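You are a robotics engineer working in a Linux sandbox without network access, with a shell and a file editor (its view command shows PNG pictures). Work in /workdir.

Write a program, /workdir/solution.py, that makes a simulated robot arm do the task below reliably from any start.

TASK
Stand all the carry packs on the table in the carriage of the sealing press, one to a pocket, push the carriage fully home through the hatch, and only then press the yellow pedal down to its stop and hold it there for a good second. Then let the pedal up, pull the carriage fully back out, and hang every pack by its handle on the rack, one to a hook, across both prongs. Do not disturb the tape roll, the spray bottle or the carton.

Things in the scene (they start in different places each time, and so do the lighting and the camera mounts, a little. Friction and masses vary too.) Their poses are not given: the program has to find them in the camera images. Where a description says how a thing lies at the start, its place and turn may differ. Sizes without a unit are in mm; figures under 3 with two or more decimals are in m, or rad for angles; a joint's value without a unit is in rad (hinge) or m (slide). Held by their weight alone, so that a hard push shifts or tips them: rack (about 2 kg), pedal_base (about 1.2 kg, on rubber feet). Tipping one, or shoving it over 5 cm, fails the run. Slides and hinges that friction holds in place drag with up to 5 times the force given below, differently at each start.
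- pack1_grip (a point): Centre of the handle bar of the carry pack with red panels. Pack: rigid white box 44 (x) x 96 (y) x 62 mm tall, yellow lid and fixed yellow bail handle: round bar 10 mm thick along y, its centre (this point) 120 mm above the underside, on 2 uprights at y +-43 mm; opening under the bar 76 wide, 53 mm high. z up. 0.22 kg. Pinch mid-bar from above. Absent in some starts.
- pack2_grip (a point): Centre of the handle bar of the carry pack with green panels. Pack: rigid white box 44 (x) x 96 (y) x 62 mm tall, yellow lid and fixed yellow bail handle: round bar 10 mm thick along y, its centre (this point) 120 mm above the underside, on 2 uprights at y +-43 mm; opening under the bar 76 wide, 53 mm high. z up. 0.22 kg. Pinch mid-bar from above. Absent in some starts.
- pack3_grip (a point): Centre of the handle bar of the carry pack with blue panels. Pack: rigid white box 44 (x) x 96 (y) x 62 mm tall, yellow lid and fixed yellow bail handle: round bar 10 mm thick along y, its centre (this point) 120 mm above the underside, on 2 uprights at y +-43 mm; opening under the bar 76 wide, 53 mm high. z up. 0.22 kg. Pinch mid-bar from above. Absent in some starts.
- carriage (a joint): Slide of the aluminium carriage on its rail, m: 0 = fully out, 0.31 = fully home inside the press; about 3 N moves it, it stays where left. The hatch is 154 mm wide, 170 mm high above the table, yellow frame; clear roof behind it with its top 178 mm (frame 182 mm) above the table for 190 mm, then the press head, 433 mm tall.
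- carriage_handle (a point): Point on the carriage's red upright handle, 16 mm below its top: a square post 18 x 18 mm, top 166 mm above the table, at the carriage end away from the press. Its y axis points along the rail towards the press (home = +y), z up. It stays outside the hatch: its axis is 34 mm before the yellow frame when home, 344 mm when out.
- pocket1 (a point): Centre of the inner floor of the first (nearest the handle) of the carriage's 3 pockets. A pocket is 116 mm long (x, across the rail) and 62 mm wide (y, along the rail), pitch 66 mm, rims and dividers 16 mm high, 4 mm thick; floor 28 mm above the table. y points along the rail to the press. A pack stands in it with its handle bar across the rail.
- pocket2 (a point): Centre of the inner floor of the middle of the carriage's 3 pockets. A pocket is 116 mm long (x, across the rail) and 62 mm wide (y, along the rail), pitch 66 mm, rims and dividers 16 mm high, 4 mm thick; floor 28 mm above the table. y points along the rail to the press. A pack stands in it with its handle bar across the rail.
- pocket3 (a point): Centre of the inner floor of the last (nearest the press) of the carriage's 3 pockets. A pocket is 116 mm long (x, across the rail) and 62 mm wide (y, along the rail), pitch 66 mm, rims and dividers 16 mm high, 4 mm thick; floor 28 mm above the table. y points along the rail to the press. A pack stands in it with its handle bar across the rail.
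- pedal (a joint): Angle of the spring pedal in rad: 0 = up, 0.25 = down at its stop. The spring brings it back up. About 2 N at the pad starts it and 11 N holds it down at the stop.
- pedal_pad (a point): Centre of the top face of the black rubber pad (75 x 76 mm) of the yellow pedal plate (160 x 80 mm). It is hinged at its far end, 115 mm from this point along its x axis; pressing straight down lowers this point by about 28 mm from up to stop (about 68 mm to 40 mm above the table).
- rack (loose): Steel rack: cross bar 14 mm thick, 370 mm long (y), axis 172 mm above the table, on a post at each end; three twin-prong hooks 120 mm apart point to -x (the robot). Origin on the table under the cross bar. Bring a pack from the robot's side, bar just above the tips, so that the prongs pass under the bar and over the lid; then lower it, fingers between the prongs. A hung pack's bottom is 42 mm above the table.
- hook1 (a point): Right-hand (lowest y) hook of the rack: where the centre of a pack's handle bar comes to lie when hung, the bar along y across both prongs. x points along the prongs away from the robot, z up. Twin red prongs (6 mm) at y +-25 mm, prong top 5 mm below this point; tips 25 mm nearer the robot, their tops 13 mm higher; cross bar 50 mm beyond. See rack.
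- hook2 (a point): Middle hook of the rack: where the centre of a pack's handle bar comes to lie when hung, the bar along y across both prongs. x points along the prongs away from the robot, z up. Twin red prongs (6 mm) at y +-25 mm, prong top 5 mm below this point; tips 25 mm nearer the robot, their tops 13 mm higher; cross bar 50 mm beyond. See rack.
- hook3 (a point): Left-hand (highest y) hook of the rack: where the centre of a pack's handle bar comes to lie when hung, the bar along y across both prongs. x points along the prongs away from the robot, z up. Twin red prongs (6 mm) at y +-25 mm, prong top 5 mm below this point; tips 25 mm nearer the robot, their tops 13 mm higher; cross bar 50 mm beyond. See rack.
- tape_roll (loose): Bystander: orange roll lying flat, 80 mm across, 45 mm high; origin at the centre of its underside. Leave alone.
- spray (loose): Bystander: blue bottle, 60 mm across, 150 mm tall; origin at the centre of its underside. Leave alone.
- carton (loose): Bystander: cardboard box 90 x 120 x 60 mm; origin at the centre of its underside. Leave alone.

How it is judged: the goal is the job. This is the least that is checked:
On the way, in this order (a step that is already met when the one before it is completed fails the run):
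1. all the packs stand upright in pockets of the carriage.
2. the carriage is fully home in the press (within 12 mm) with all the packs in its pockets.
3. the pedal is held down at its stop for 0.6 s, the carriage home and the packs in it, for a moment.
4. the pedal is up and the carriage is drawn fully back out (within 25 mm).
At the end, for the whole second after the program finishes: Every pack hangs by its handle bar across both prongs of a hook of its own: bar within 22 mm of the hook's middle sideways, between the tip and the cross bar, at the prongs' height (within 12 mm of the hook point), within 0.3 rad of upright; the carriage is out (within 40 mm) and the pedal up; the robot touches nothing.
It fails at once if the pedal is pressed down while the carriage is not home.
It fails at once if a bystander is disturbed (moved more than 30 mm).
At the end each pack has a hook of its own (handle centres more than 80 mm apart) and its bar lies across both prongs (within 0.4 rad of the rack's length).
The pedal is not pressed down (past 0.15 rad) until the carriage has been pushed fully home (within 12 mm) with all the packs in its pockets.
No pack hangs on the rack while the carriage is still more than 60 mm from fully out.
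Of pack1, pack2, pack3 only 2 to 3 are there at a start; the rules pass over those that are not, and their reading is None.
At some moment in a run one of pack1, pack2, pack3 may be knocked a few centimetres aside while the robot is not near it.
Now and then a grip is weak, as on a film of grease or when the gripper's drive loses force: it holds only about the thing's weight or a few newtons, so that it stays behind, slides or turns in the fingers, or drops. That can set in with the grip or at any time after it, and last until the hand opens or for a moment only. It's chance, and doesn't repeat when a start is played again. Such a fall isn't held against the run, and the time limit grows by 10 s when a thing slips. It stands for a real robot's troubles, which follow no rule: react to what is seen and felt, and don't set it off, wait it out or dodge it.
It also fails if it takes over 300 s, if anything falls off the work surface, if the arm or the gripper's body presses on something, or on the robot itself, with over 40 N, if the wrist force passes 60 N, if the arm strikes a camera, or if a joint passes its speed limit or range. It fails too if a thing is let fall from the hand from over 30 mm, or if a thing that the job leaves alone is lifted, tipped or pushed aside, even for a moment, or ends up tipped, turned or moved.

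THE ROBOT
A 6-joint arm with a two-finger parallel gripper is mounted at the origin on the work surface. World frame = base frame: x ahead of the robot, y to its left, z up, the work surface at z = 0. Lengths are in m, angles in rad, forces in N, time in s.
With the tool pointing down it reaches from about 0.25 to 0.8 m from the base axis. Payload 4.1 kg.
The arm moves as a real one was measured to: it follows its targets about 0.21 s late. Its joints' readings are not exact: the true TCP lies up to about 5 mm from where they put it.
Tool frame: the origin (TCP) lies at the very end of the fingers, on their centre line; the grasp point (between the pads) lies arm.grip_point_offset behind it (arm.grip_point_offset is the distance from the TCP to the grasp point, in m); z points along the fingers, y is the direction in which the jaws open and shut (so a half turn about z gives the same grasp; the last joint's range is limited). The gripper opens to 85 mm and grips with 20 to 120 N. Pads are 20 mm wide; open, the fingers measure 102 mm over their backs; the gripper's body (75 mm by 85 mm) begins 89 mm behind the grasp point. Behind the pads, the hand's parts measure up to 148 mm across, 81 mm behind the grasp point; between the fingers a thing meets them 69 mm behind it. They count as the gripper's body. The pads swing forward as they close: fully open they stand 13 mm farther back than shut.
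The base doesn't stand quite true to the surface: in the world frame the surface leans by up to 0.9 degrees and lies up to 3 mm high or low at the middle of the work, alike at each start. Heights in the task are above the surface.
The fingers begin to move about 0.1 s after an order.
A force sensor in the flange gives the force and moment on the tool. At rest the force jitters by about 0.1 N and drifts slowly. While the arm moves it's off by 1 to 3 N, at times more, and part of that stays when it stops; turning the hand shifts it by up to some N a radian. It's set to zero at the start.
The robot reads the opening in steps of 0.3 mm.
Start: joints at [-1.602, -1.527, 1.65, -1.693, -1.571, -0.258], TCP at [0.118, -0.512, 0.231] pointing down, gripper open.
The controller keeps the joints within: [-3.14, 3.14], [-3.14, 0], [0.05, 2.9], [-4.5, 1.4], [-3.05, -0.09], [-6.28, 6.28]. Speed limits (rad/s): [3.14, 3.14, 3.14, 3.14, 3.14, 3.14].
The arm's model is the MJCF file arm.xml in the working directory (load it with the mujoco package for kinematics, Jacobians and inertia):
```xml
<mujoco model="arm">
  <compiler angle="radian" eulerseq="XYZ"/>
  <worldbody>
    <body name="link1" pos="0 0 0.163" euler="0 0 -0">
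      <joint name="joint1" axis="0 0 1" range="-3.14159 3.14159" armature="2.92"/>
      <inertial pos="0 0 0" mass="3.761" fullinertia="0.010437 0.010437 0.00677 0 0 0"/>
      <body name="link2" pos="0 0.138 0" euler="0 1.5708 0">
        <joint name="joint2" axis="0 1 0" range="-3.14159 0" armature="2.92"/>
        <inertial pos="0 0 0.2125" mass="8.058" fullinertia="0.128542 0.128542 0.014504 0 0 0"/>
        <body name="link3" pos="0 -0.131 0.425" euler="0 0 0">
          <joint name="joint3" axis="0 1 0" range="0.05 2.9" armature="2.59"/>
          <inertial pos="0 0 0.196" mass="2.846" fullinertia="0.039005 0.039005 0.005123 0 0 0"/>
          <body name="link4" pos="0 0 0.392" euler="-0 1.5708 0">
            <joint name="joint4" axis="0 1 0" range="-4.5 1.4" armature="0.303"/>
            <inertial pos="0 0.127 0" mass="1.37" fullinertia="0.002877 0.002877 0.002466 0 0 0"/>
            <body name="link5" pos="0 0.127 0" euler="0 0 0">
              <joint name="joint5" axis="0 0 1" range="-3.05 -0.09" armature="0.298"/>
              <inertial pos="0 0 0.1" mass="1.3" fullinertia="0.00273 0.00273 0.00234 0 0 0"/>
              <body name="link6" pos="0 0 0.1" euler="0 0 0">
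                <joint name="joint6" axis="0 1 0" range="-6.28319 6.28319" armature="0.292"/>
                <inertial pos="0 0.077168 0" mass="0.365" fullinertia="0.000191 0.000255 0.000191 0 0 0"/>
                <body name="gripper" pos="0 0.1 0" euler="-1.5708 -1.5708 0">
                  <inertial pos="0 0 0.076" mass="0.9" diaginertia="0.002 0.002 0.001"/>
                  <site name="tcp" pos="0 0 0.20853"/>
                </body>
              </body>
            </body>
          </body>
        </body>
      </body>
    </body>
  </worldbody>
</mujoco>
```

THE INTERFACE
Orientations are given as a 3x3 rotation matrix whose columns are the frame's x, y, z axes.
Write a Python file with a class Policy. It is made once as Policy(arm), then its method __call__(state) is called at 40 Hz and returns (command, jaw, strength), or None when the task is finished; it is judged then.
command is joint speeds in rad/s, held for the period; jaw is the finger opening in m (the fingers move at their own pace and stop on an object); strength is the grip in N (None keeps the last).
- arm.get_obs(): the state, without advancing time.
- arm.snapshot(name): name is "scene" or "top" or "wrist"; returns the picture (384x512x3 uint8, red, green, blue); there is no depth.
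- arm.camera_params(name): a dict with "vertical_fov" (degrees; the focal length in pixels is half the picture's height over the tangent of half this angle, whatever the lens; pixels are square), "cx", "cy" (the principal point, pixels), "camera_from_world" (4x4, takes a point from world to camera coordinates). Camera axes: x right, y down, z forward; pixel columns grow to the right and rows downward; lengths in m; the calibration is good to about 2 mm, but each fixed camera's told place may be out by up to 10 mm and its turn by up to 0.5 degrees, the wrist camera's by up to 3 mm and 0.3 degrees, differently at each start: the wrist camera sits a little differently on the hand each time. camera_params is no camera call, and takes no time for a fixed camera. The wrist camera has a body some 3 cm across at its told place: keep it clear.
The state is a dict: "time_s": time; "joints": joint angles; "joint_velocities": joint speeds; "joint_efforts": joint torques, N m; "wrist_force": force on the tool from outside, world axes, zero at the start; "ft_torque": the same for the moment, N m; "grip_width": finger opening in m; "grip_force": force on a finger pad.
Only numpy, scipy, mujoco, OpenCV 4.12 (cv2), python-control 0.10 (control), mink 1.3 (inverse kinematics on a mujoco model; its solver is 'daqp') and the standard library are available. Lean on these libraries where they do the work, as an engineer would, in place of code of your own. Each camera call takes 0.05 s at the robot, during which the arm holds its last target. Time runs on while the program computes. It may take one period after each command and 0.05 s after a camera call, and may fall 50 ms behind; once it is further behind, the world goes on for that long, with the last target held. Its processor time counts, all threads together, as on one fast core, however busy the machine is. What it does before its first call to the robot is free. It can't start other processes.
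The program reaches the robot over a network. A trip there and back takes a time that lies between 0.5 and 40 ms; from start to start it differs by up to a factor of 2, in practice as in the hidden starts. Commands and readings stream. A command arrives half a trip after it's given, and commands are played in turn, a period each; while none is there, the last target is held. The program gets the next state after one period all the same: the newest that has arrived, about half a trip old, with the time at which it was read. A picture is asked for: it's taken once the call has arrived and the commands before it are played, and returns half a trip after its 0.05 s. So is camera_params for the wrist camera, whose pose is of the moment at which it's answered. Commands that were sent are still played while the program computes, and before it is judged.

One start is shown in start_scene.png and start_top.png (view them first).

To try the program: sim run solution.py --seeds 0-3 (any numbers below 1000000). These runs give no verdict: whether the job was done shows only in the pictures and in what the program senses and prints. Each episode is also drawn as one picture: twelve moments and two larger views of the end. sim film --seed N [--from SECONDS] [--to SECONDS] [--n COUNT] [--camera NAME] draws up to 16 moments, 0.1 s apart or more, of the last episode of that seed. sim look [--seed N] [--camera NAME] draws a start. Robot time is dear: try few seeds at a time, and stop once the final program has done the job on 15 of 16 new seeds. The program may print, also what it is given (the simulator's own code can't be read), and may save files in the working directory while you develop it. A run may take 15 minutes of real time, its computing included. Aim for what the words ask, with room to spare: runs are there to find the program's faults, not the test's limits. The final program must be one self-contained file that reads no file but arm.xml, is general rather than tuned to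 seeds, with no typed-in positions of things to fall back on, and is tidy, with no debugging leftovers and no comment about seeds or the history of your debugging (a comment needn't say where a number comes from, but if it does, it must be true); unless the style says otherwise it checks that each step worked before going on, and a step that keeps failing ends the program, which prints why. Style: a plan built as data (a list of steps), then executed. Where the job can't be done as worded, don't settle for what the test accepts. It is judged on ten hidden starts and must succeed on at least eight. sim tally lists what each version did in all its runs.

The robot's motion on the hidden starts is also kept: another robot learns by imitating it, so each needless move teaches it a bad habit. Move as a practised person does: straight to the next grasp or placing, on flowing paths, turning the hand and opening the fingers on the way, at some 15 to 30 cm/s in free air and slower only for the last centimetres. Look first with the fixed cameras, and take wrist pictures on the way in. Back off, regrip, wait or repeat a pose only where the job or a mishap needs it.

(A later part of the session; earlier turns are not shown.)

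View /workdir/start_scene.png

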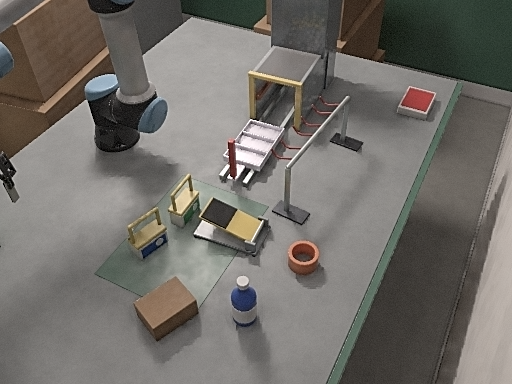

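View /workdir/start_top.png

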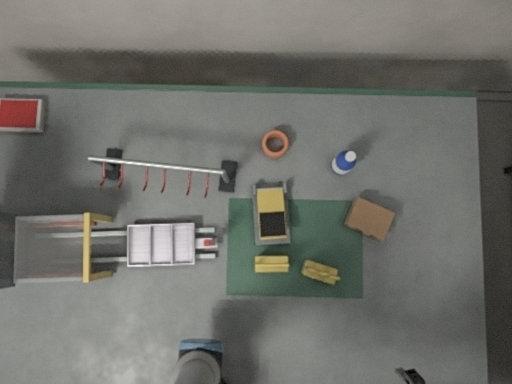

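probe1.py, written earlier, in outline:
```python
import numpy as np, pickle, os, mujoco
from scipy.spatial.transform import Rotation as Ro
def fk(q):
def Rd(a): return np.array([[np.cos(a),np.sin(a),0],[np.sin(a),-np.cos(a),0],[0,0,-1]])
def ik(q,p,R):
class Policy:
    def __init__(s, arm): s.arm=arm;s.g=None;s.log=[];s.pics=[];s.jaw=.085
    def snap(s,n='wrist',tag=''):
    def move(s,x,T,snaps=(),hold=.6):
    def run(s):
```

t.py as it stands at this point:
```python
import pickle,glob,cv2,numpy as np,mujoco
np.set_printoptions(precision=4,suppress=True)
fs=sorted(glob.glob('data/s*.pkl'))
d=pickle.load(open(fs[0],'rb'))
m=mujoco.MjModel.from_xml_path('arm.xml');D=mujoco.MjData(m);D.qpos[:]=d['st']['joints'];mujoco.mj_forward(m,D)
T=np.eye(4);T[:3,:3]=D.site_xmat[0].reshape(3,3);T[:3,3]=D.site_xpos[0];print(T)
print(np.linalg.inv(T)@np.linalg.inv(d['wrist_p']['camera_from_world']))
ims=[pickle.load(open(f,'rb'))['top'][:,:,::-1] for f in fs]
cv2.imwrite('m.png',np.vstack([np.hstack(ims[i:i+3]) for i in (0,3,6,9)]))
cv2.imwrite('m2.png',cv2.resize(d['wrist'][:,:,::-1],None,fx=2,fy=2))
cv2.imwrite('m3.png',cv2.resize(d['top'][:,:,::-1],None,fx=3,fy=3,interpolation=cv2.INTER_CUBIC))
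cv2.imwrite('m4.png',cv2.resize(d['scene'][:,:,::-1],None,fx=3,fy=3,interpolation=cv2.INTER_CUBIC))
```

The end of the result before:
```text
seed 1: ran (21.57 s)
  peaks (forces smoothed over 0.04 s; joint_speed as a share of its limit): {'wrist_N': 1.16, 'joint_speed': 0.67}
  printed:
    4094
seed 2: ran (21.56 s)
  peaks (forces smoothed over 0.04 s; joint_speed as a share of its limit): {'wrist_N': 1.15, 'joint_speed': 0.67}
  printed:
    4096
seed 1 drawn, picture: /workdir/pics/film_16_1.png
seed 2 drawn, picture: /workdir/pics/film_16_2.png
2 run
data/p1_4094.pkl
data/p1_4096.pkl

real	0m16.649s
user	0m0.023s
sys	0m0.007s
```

```bash
cd /workdir; cat > t.py <<'E'
import pickle,glob,cv2,numpy as np
from probe1 import fk
np.set_printoptions(precision=4,suppress=True,linewidth=150)
for f in ('4096','4094'):
  log,pics=pickle.load(open(f'data/p1_{f}.pkl','rb'))
  for p in pics: print(p['n'],p['tag'],round(p['t0'],4),round(p['o']['time_s'],4),round(p['o2']['time_s'],4),round(log[min(p['k'],len(log)-1)][0]['time_s'],4))
t=np.array([l[0]['time_s'] for l in log]);q=np.array([l[0]['joints'] for l in log]);c=np.array([l[1] for l in log])
for i in range(0,104,4):print(t[i].round(3),c[i,0].round(4),q[i,0].round(4),log[i][0]['wrist_force'])
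print((q-c)[[p['k']-1 for p in pics if p['tag']=='still']])
print([(round(l[0]['grip_width'],4)) for l in log[-40:]])
ims=[p['im'][:,:,::-1] for p in pics[3:]]
cv2.imwrite('m.png',np.vstack([np.hstack(ims[i:i+3]) for i in (0,3,6,9,12)]))
E
python t.py
```

View /workdir/m.png

```text
top  0.0 0.0583 0.0583 0.0
scene  0.0 0.1083 0.1083 0.0
wrist  0.0 0.1667 0.1667 0.0
wrist still 2.7667 2.825 2.8333 2.7667
wrist mov 3.4333 3.4917 3.5 3.4333
wrist mov 3.875 3.9333 3.9417 3.875
wrist mov 4.3167 4.3833 4.3833 4.3167
wrist still 5.1333 5.2 5.2 5.1333
wrist still 6.8 6.8583 6.8667 6.8
wrist still 9.2667 9.325 9.3333 9.2667
wrist still 10.9333 10.9917 11.0 10.9333
wrist still 13.1 13.1667 13.1667 13.1
wrist still 14.9667 15.0333 15.0333 14.9667
wrist mov 15.5083 15.5667 15.5667 15.5083
wrist mov 15.9417 16.0 16.0083 15.9417
wrist still 16.9583 17.0167 17.025 16.9583
wrist still 19.125 19.1833 19.1917 19.125
wrist still 20.1917 20.2583 20.2583 20.1667
top  0.0 0.0583 0.0583 0.0
scene  0.0 0.1083 0.1083 0.0
wrist  0.0 0.1667 0.175 0.0
wrist still 2.775 2.8333 2.8417 2.775
wrist mov 3.4417 3.5083 3.5083 3.4417
wrist mov 3.8833 3.9417 3.95 3.8833
wrist mov 4.325 4.3833 4.3917 4.325
wrist still 5.1417 5.2083 5.2083 5.1417
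wrist still 6.8083 6.8667 6.875 6.8083
wrist still 9.275 9.3417 9.3417 9.275
wrist still 10.9417 11.0 11.0083 10.9417
wrist still 13.1083 13.1667 13.175 13.1083
wrist still 14.975 15.0417 15.0417 14.975
wrist mov 15.5167 15.575 15.5833 15.5167
wrist mov 15.9583 16.0167 16.025 15.9583
wrist still 16.975 17.0417 17.0417 16.975
wrist still 19.1417 19.2 19.2083 19.1417
wrist still 20.2083 20.2667 20.275 20.1833
0.0 -1.6021 -1.6021 [0. 0. 0.]
0.275 -1.6008 -1.6021 [-0.0917 -0.1002 -0.2569]
0.375 -1.5951 -1.6018 [-0.2762 -0.0884 -0.2063]
0.475 -1.5826 -1.6 [-0.2155  0.1134  0.0675]
0.575 -1.5617 -1.5945 [-0.123  -0.0317  0.4729]
0.675 -1.5316 -1.5832 [-0.9265 -0.1016 -0.4622]
0.775 -1.4922 -1.5645 [-0.6716  0.1058 -0.9964]
0.875 -1.4441 -1.5372 [-1.0367 -0.2537 -0.1131]
0.975 -1.3884 -1.501 [-0.1165 -0.518  -0.1799]
1.075 -1.3274 -1.4564 [-1.2955  0.2511  0.2864]
1.175 -1.2635 -1.4042 [-1.6089 -0.2411 -0.9969]
1.275 -1.1998 -1.3462 [-0.2782  0.383   0.5215]
1.375 -1.1395 -1.2849 [0.0416 0.3653 0.4026]
1.475 -1.085 -1.223 [0.2004 0.5466 0.2624]
1.575 -1.0385 -1.1631 [-0.5171  0.6055 -0.8595]
1.675 -1.0013 -1.1081 [-1.1903  0.3507  0.0524]
1.775 -0.9738 -1.0599 [-0.8836  0.2791 -0.1272]
1.875 -0.9558 -1.0201 [0.0332 0.3922 0.8274]
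1.975 -0.9461 -0.9895 [-0.2887  0.2097  0.157 ]
2.075 -0.9427 -0.9679 [-0.0082 -0.1634 -0.2571]
2.175 -0.9424 -0.9545 [-0.1214  0.3947 -0.2498]
2.275 -0.9424 -0.9475 [-0.223  -0.041   0.2113]
2.375 -0.9424 -0.9444 [-0.6889 -0.0623 -0.0852]
2.475 -0.9424 -0.9432 [-0.7155 -0.3246 -0.1937]
2.575 -0.9424 -0.9427 [-0.9122 -0.0798 -0.1356]
2.675 -0.9424 -0.9425 [-0.8185 -0.1819 -0.261 ]
[[-0.0001 -0.      0.     -0.      0.     -0.0001]
 [-0.0001  0.     -0.      0.      0.     -0.0001]
 [-0.     -0.0002  0.0002 -0.      0.     -0.    ]
 [-0.0001  0.0001 -0.     -0.      0.      0.0001]
 [-0.0002 -0.0001  0.0001  0.      0.     -0.0002]
 [-0.     -0.      0.0001 -0.     -0.     -0.0004]
 [ 0.0001 -0.0001  0.0001 -0.     -0.      0.0001]
 [ 0.0001  0.     -0.      0.     -0.      0.0001]
 [-0.      0.      0.     -0.      0.      0.0003]
 [-0.     -0.     -0.     -0.      0.     -0.    ]]
[0.0851, 0.0851, 0.0851, 0.0851, 0.0851, 0.0837, 0.0803, 0.0766, 0.0729, 0.0692, 0.0654, 0.0617, 0.058, 0.0542, 0.0505, 0.0464, 0.0427, 0.039, 0.0353, 0.0315, 0.0302, 0.0302, 0.0302, 0.0298, 0.0298, 0.0298, 0.0298, 0.0298, 0.0298, 0.0298, 0.0298, 0.0298, 0.0298, 0.0298, 0.0298, 0.0298, 0.0298, 0.0298, 0.0298, 0.0298]
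```

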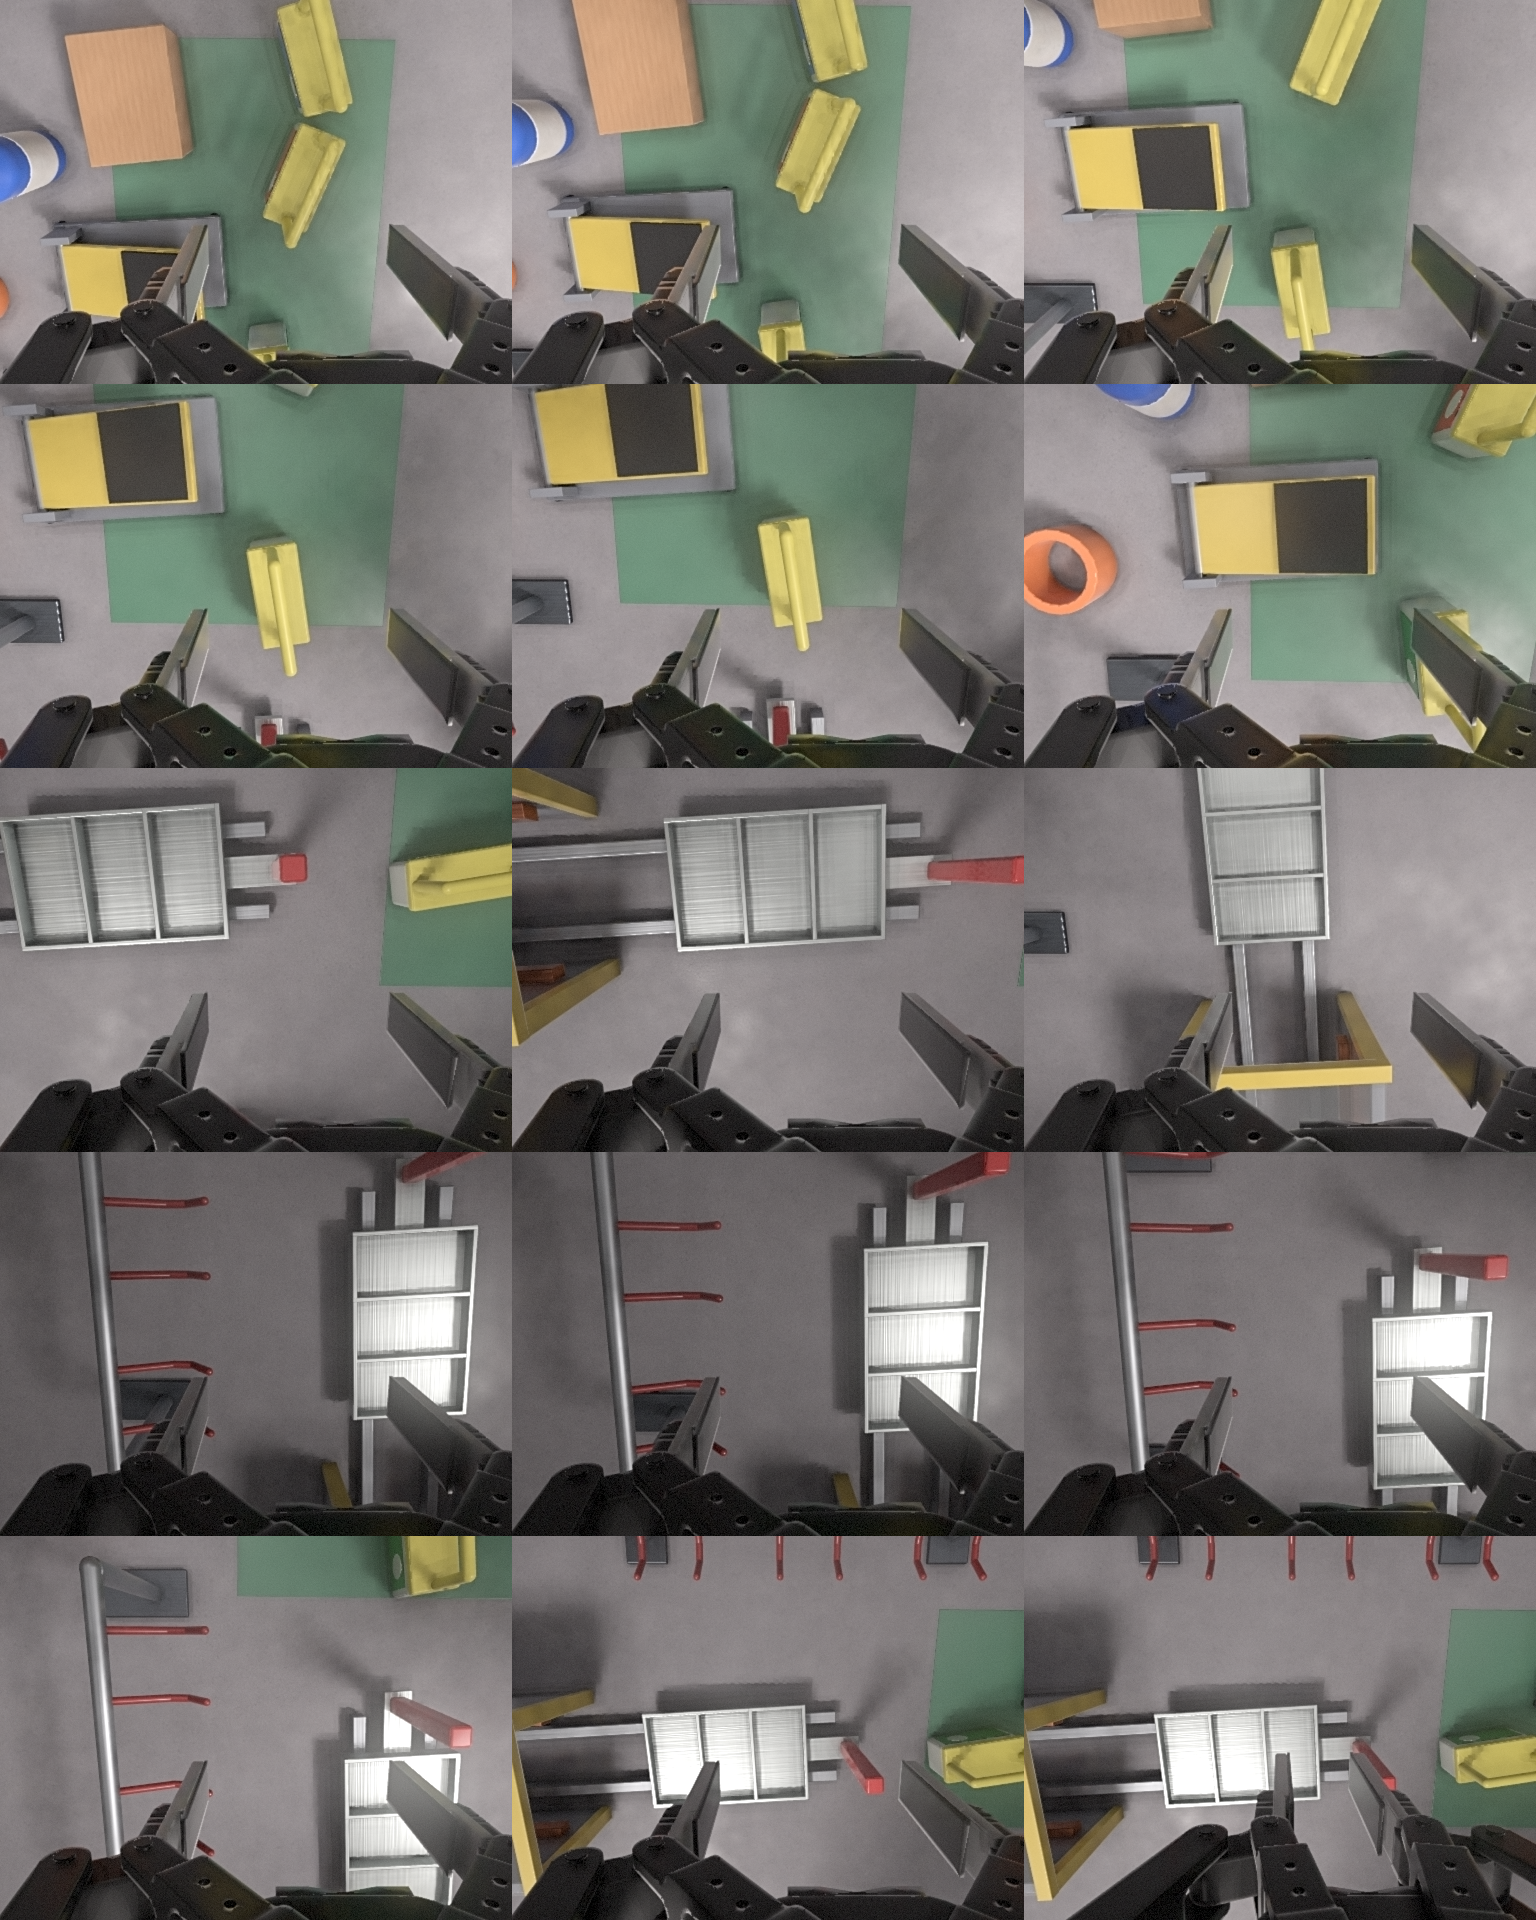

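```bash
cd /workdir; cat > t.py <<'E'
import pickle,glob,cv2,numpy as np
np.set_printoptions(precision=4,suppress=True,linewidth=150)
log,pics=pickle.load(open(f'data/p1_4094.pkl','rb'))
log,pics2=pickle.load(open(f'data/p1_4096.pkl','rb'))
def feat(im):
    r,g,b=cv2.split(im.astype(np.float32))
    y=(np.minimum(r,g)-b-.6*abs(r-g))/(np.maximum(r,g)+20)
    rd=(r-np.maximum(g,b)-1.0*abs(g-b))/(r+20)
    return np.clip(np.dstack([0*y,y*500,rd*500]),0,255).astype(np.uint8)
L=[pics[0],pics[1],pics[3],pics[12],pics[16],pics2[0],pics2[1],pics2[3],pics2[10]]
ims=[feat(p['im']) for p in L]
cv2.imwrite('m.png',np.vstack([np.hstack(ims[i:i+3]) for i in (0,3,6)]))
z=lambda im,x,y:cv2.resize(im[y:y+150,x:x+150,::-1],None,fx=4,fy=4,interpolation=cv2.INTER_CUBIC)
cv2.imwrite('m2.png',np.vstack([np.hstack([z(pics[3]['im'],230,110),z(pics[7]['im'],210,125),z(pics[16]['im'],362,0)]),np.hstack([z(pics[9]['im'],362,40),z(pics[16]['im'],80,50),z(pics[16]['im'],350,110)])]))
# straightness of the table's edge
for f in sorted(glob.glob('data/s*.pkl'))[:4]:
  d=pickle.load(open(f,'rb'))
  for n in ('top','scene'):
    im=d[n].astype(float);g=im[...,1]-(im[...,0]+im[...,2])/2
    if n=='top':
        xs=np.arange(5,455);w=np.clip(g[60:112,xs]-8,0,None);ys=(w*np.arange(60,112)[:,None]).sum(0)/(w.sum(0)+1e-9)
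    else:
        xs=np.arange(130,380);w=np.clip(g[xs,315:480].T-8,0,None);ys=(w*np.arange(315,480)[:,None]).sum(0)/(w.sum(0)+1e-9)
    c=np.polyfit(xs,ys,1);print(n,np.array([a.mean() for a in np.array_split(ys-np.polyval(c,xs),9)]).round(2))
E
python t.py
```

View /workdir/m.png

View /workdir/m2.png

```text
top [ 0.04  0.03 -0.02 -0.09 -0.01  0.02  0.    0.01  0.02]
scene [ 0.03  0.01  0.   -0.04 -0.03 -0.   -0.    0.01  0.03]
top [ 0.08  0.01 -0.05 -0.06 -0.03  0.   -0.    0.02  0.03]
scene [ 0.04 -0.01 -0.05  0.02  0.02 -0.03 -0.04  0.03  0.03]
top [-0.02  0.01 -0.   -0.01  0.03  0.02 -0.   -0.05  0.02]
scene [-0.02  0.01 -0.    0.03 -0.    0.01 -0.04  0.01  0.  ]
top [ 0.01  0.01 -0.   -0.   -0.02 -0.02  0.   -0.07  0.08]
scene [ 0.05  0.03 -0.05 -0.05 -0.05  0.05 -0.01  0.02  0.01]
```

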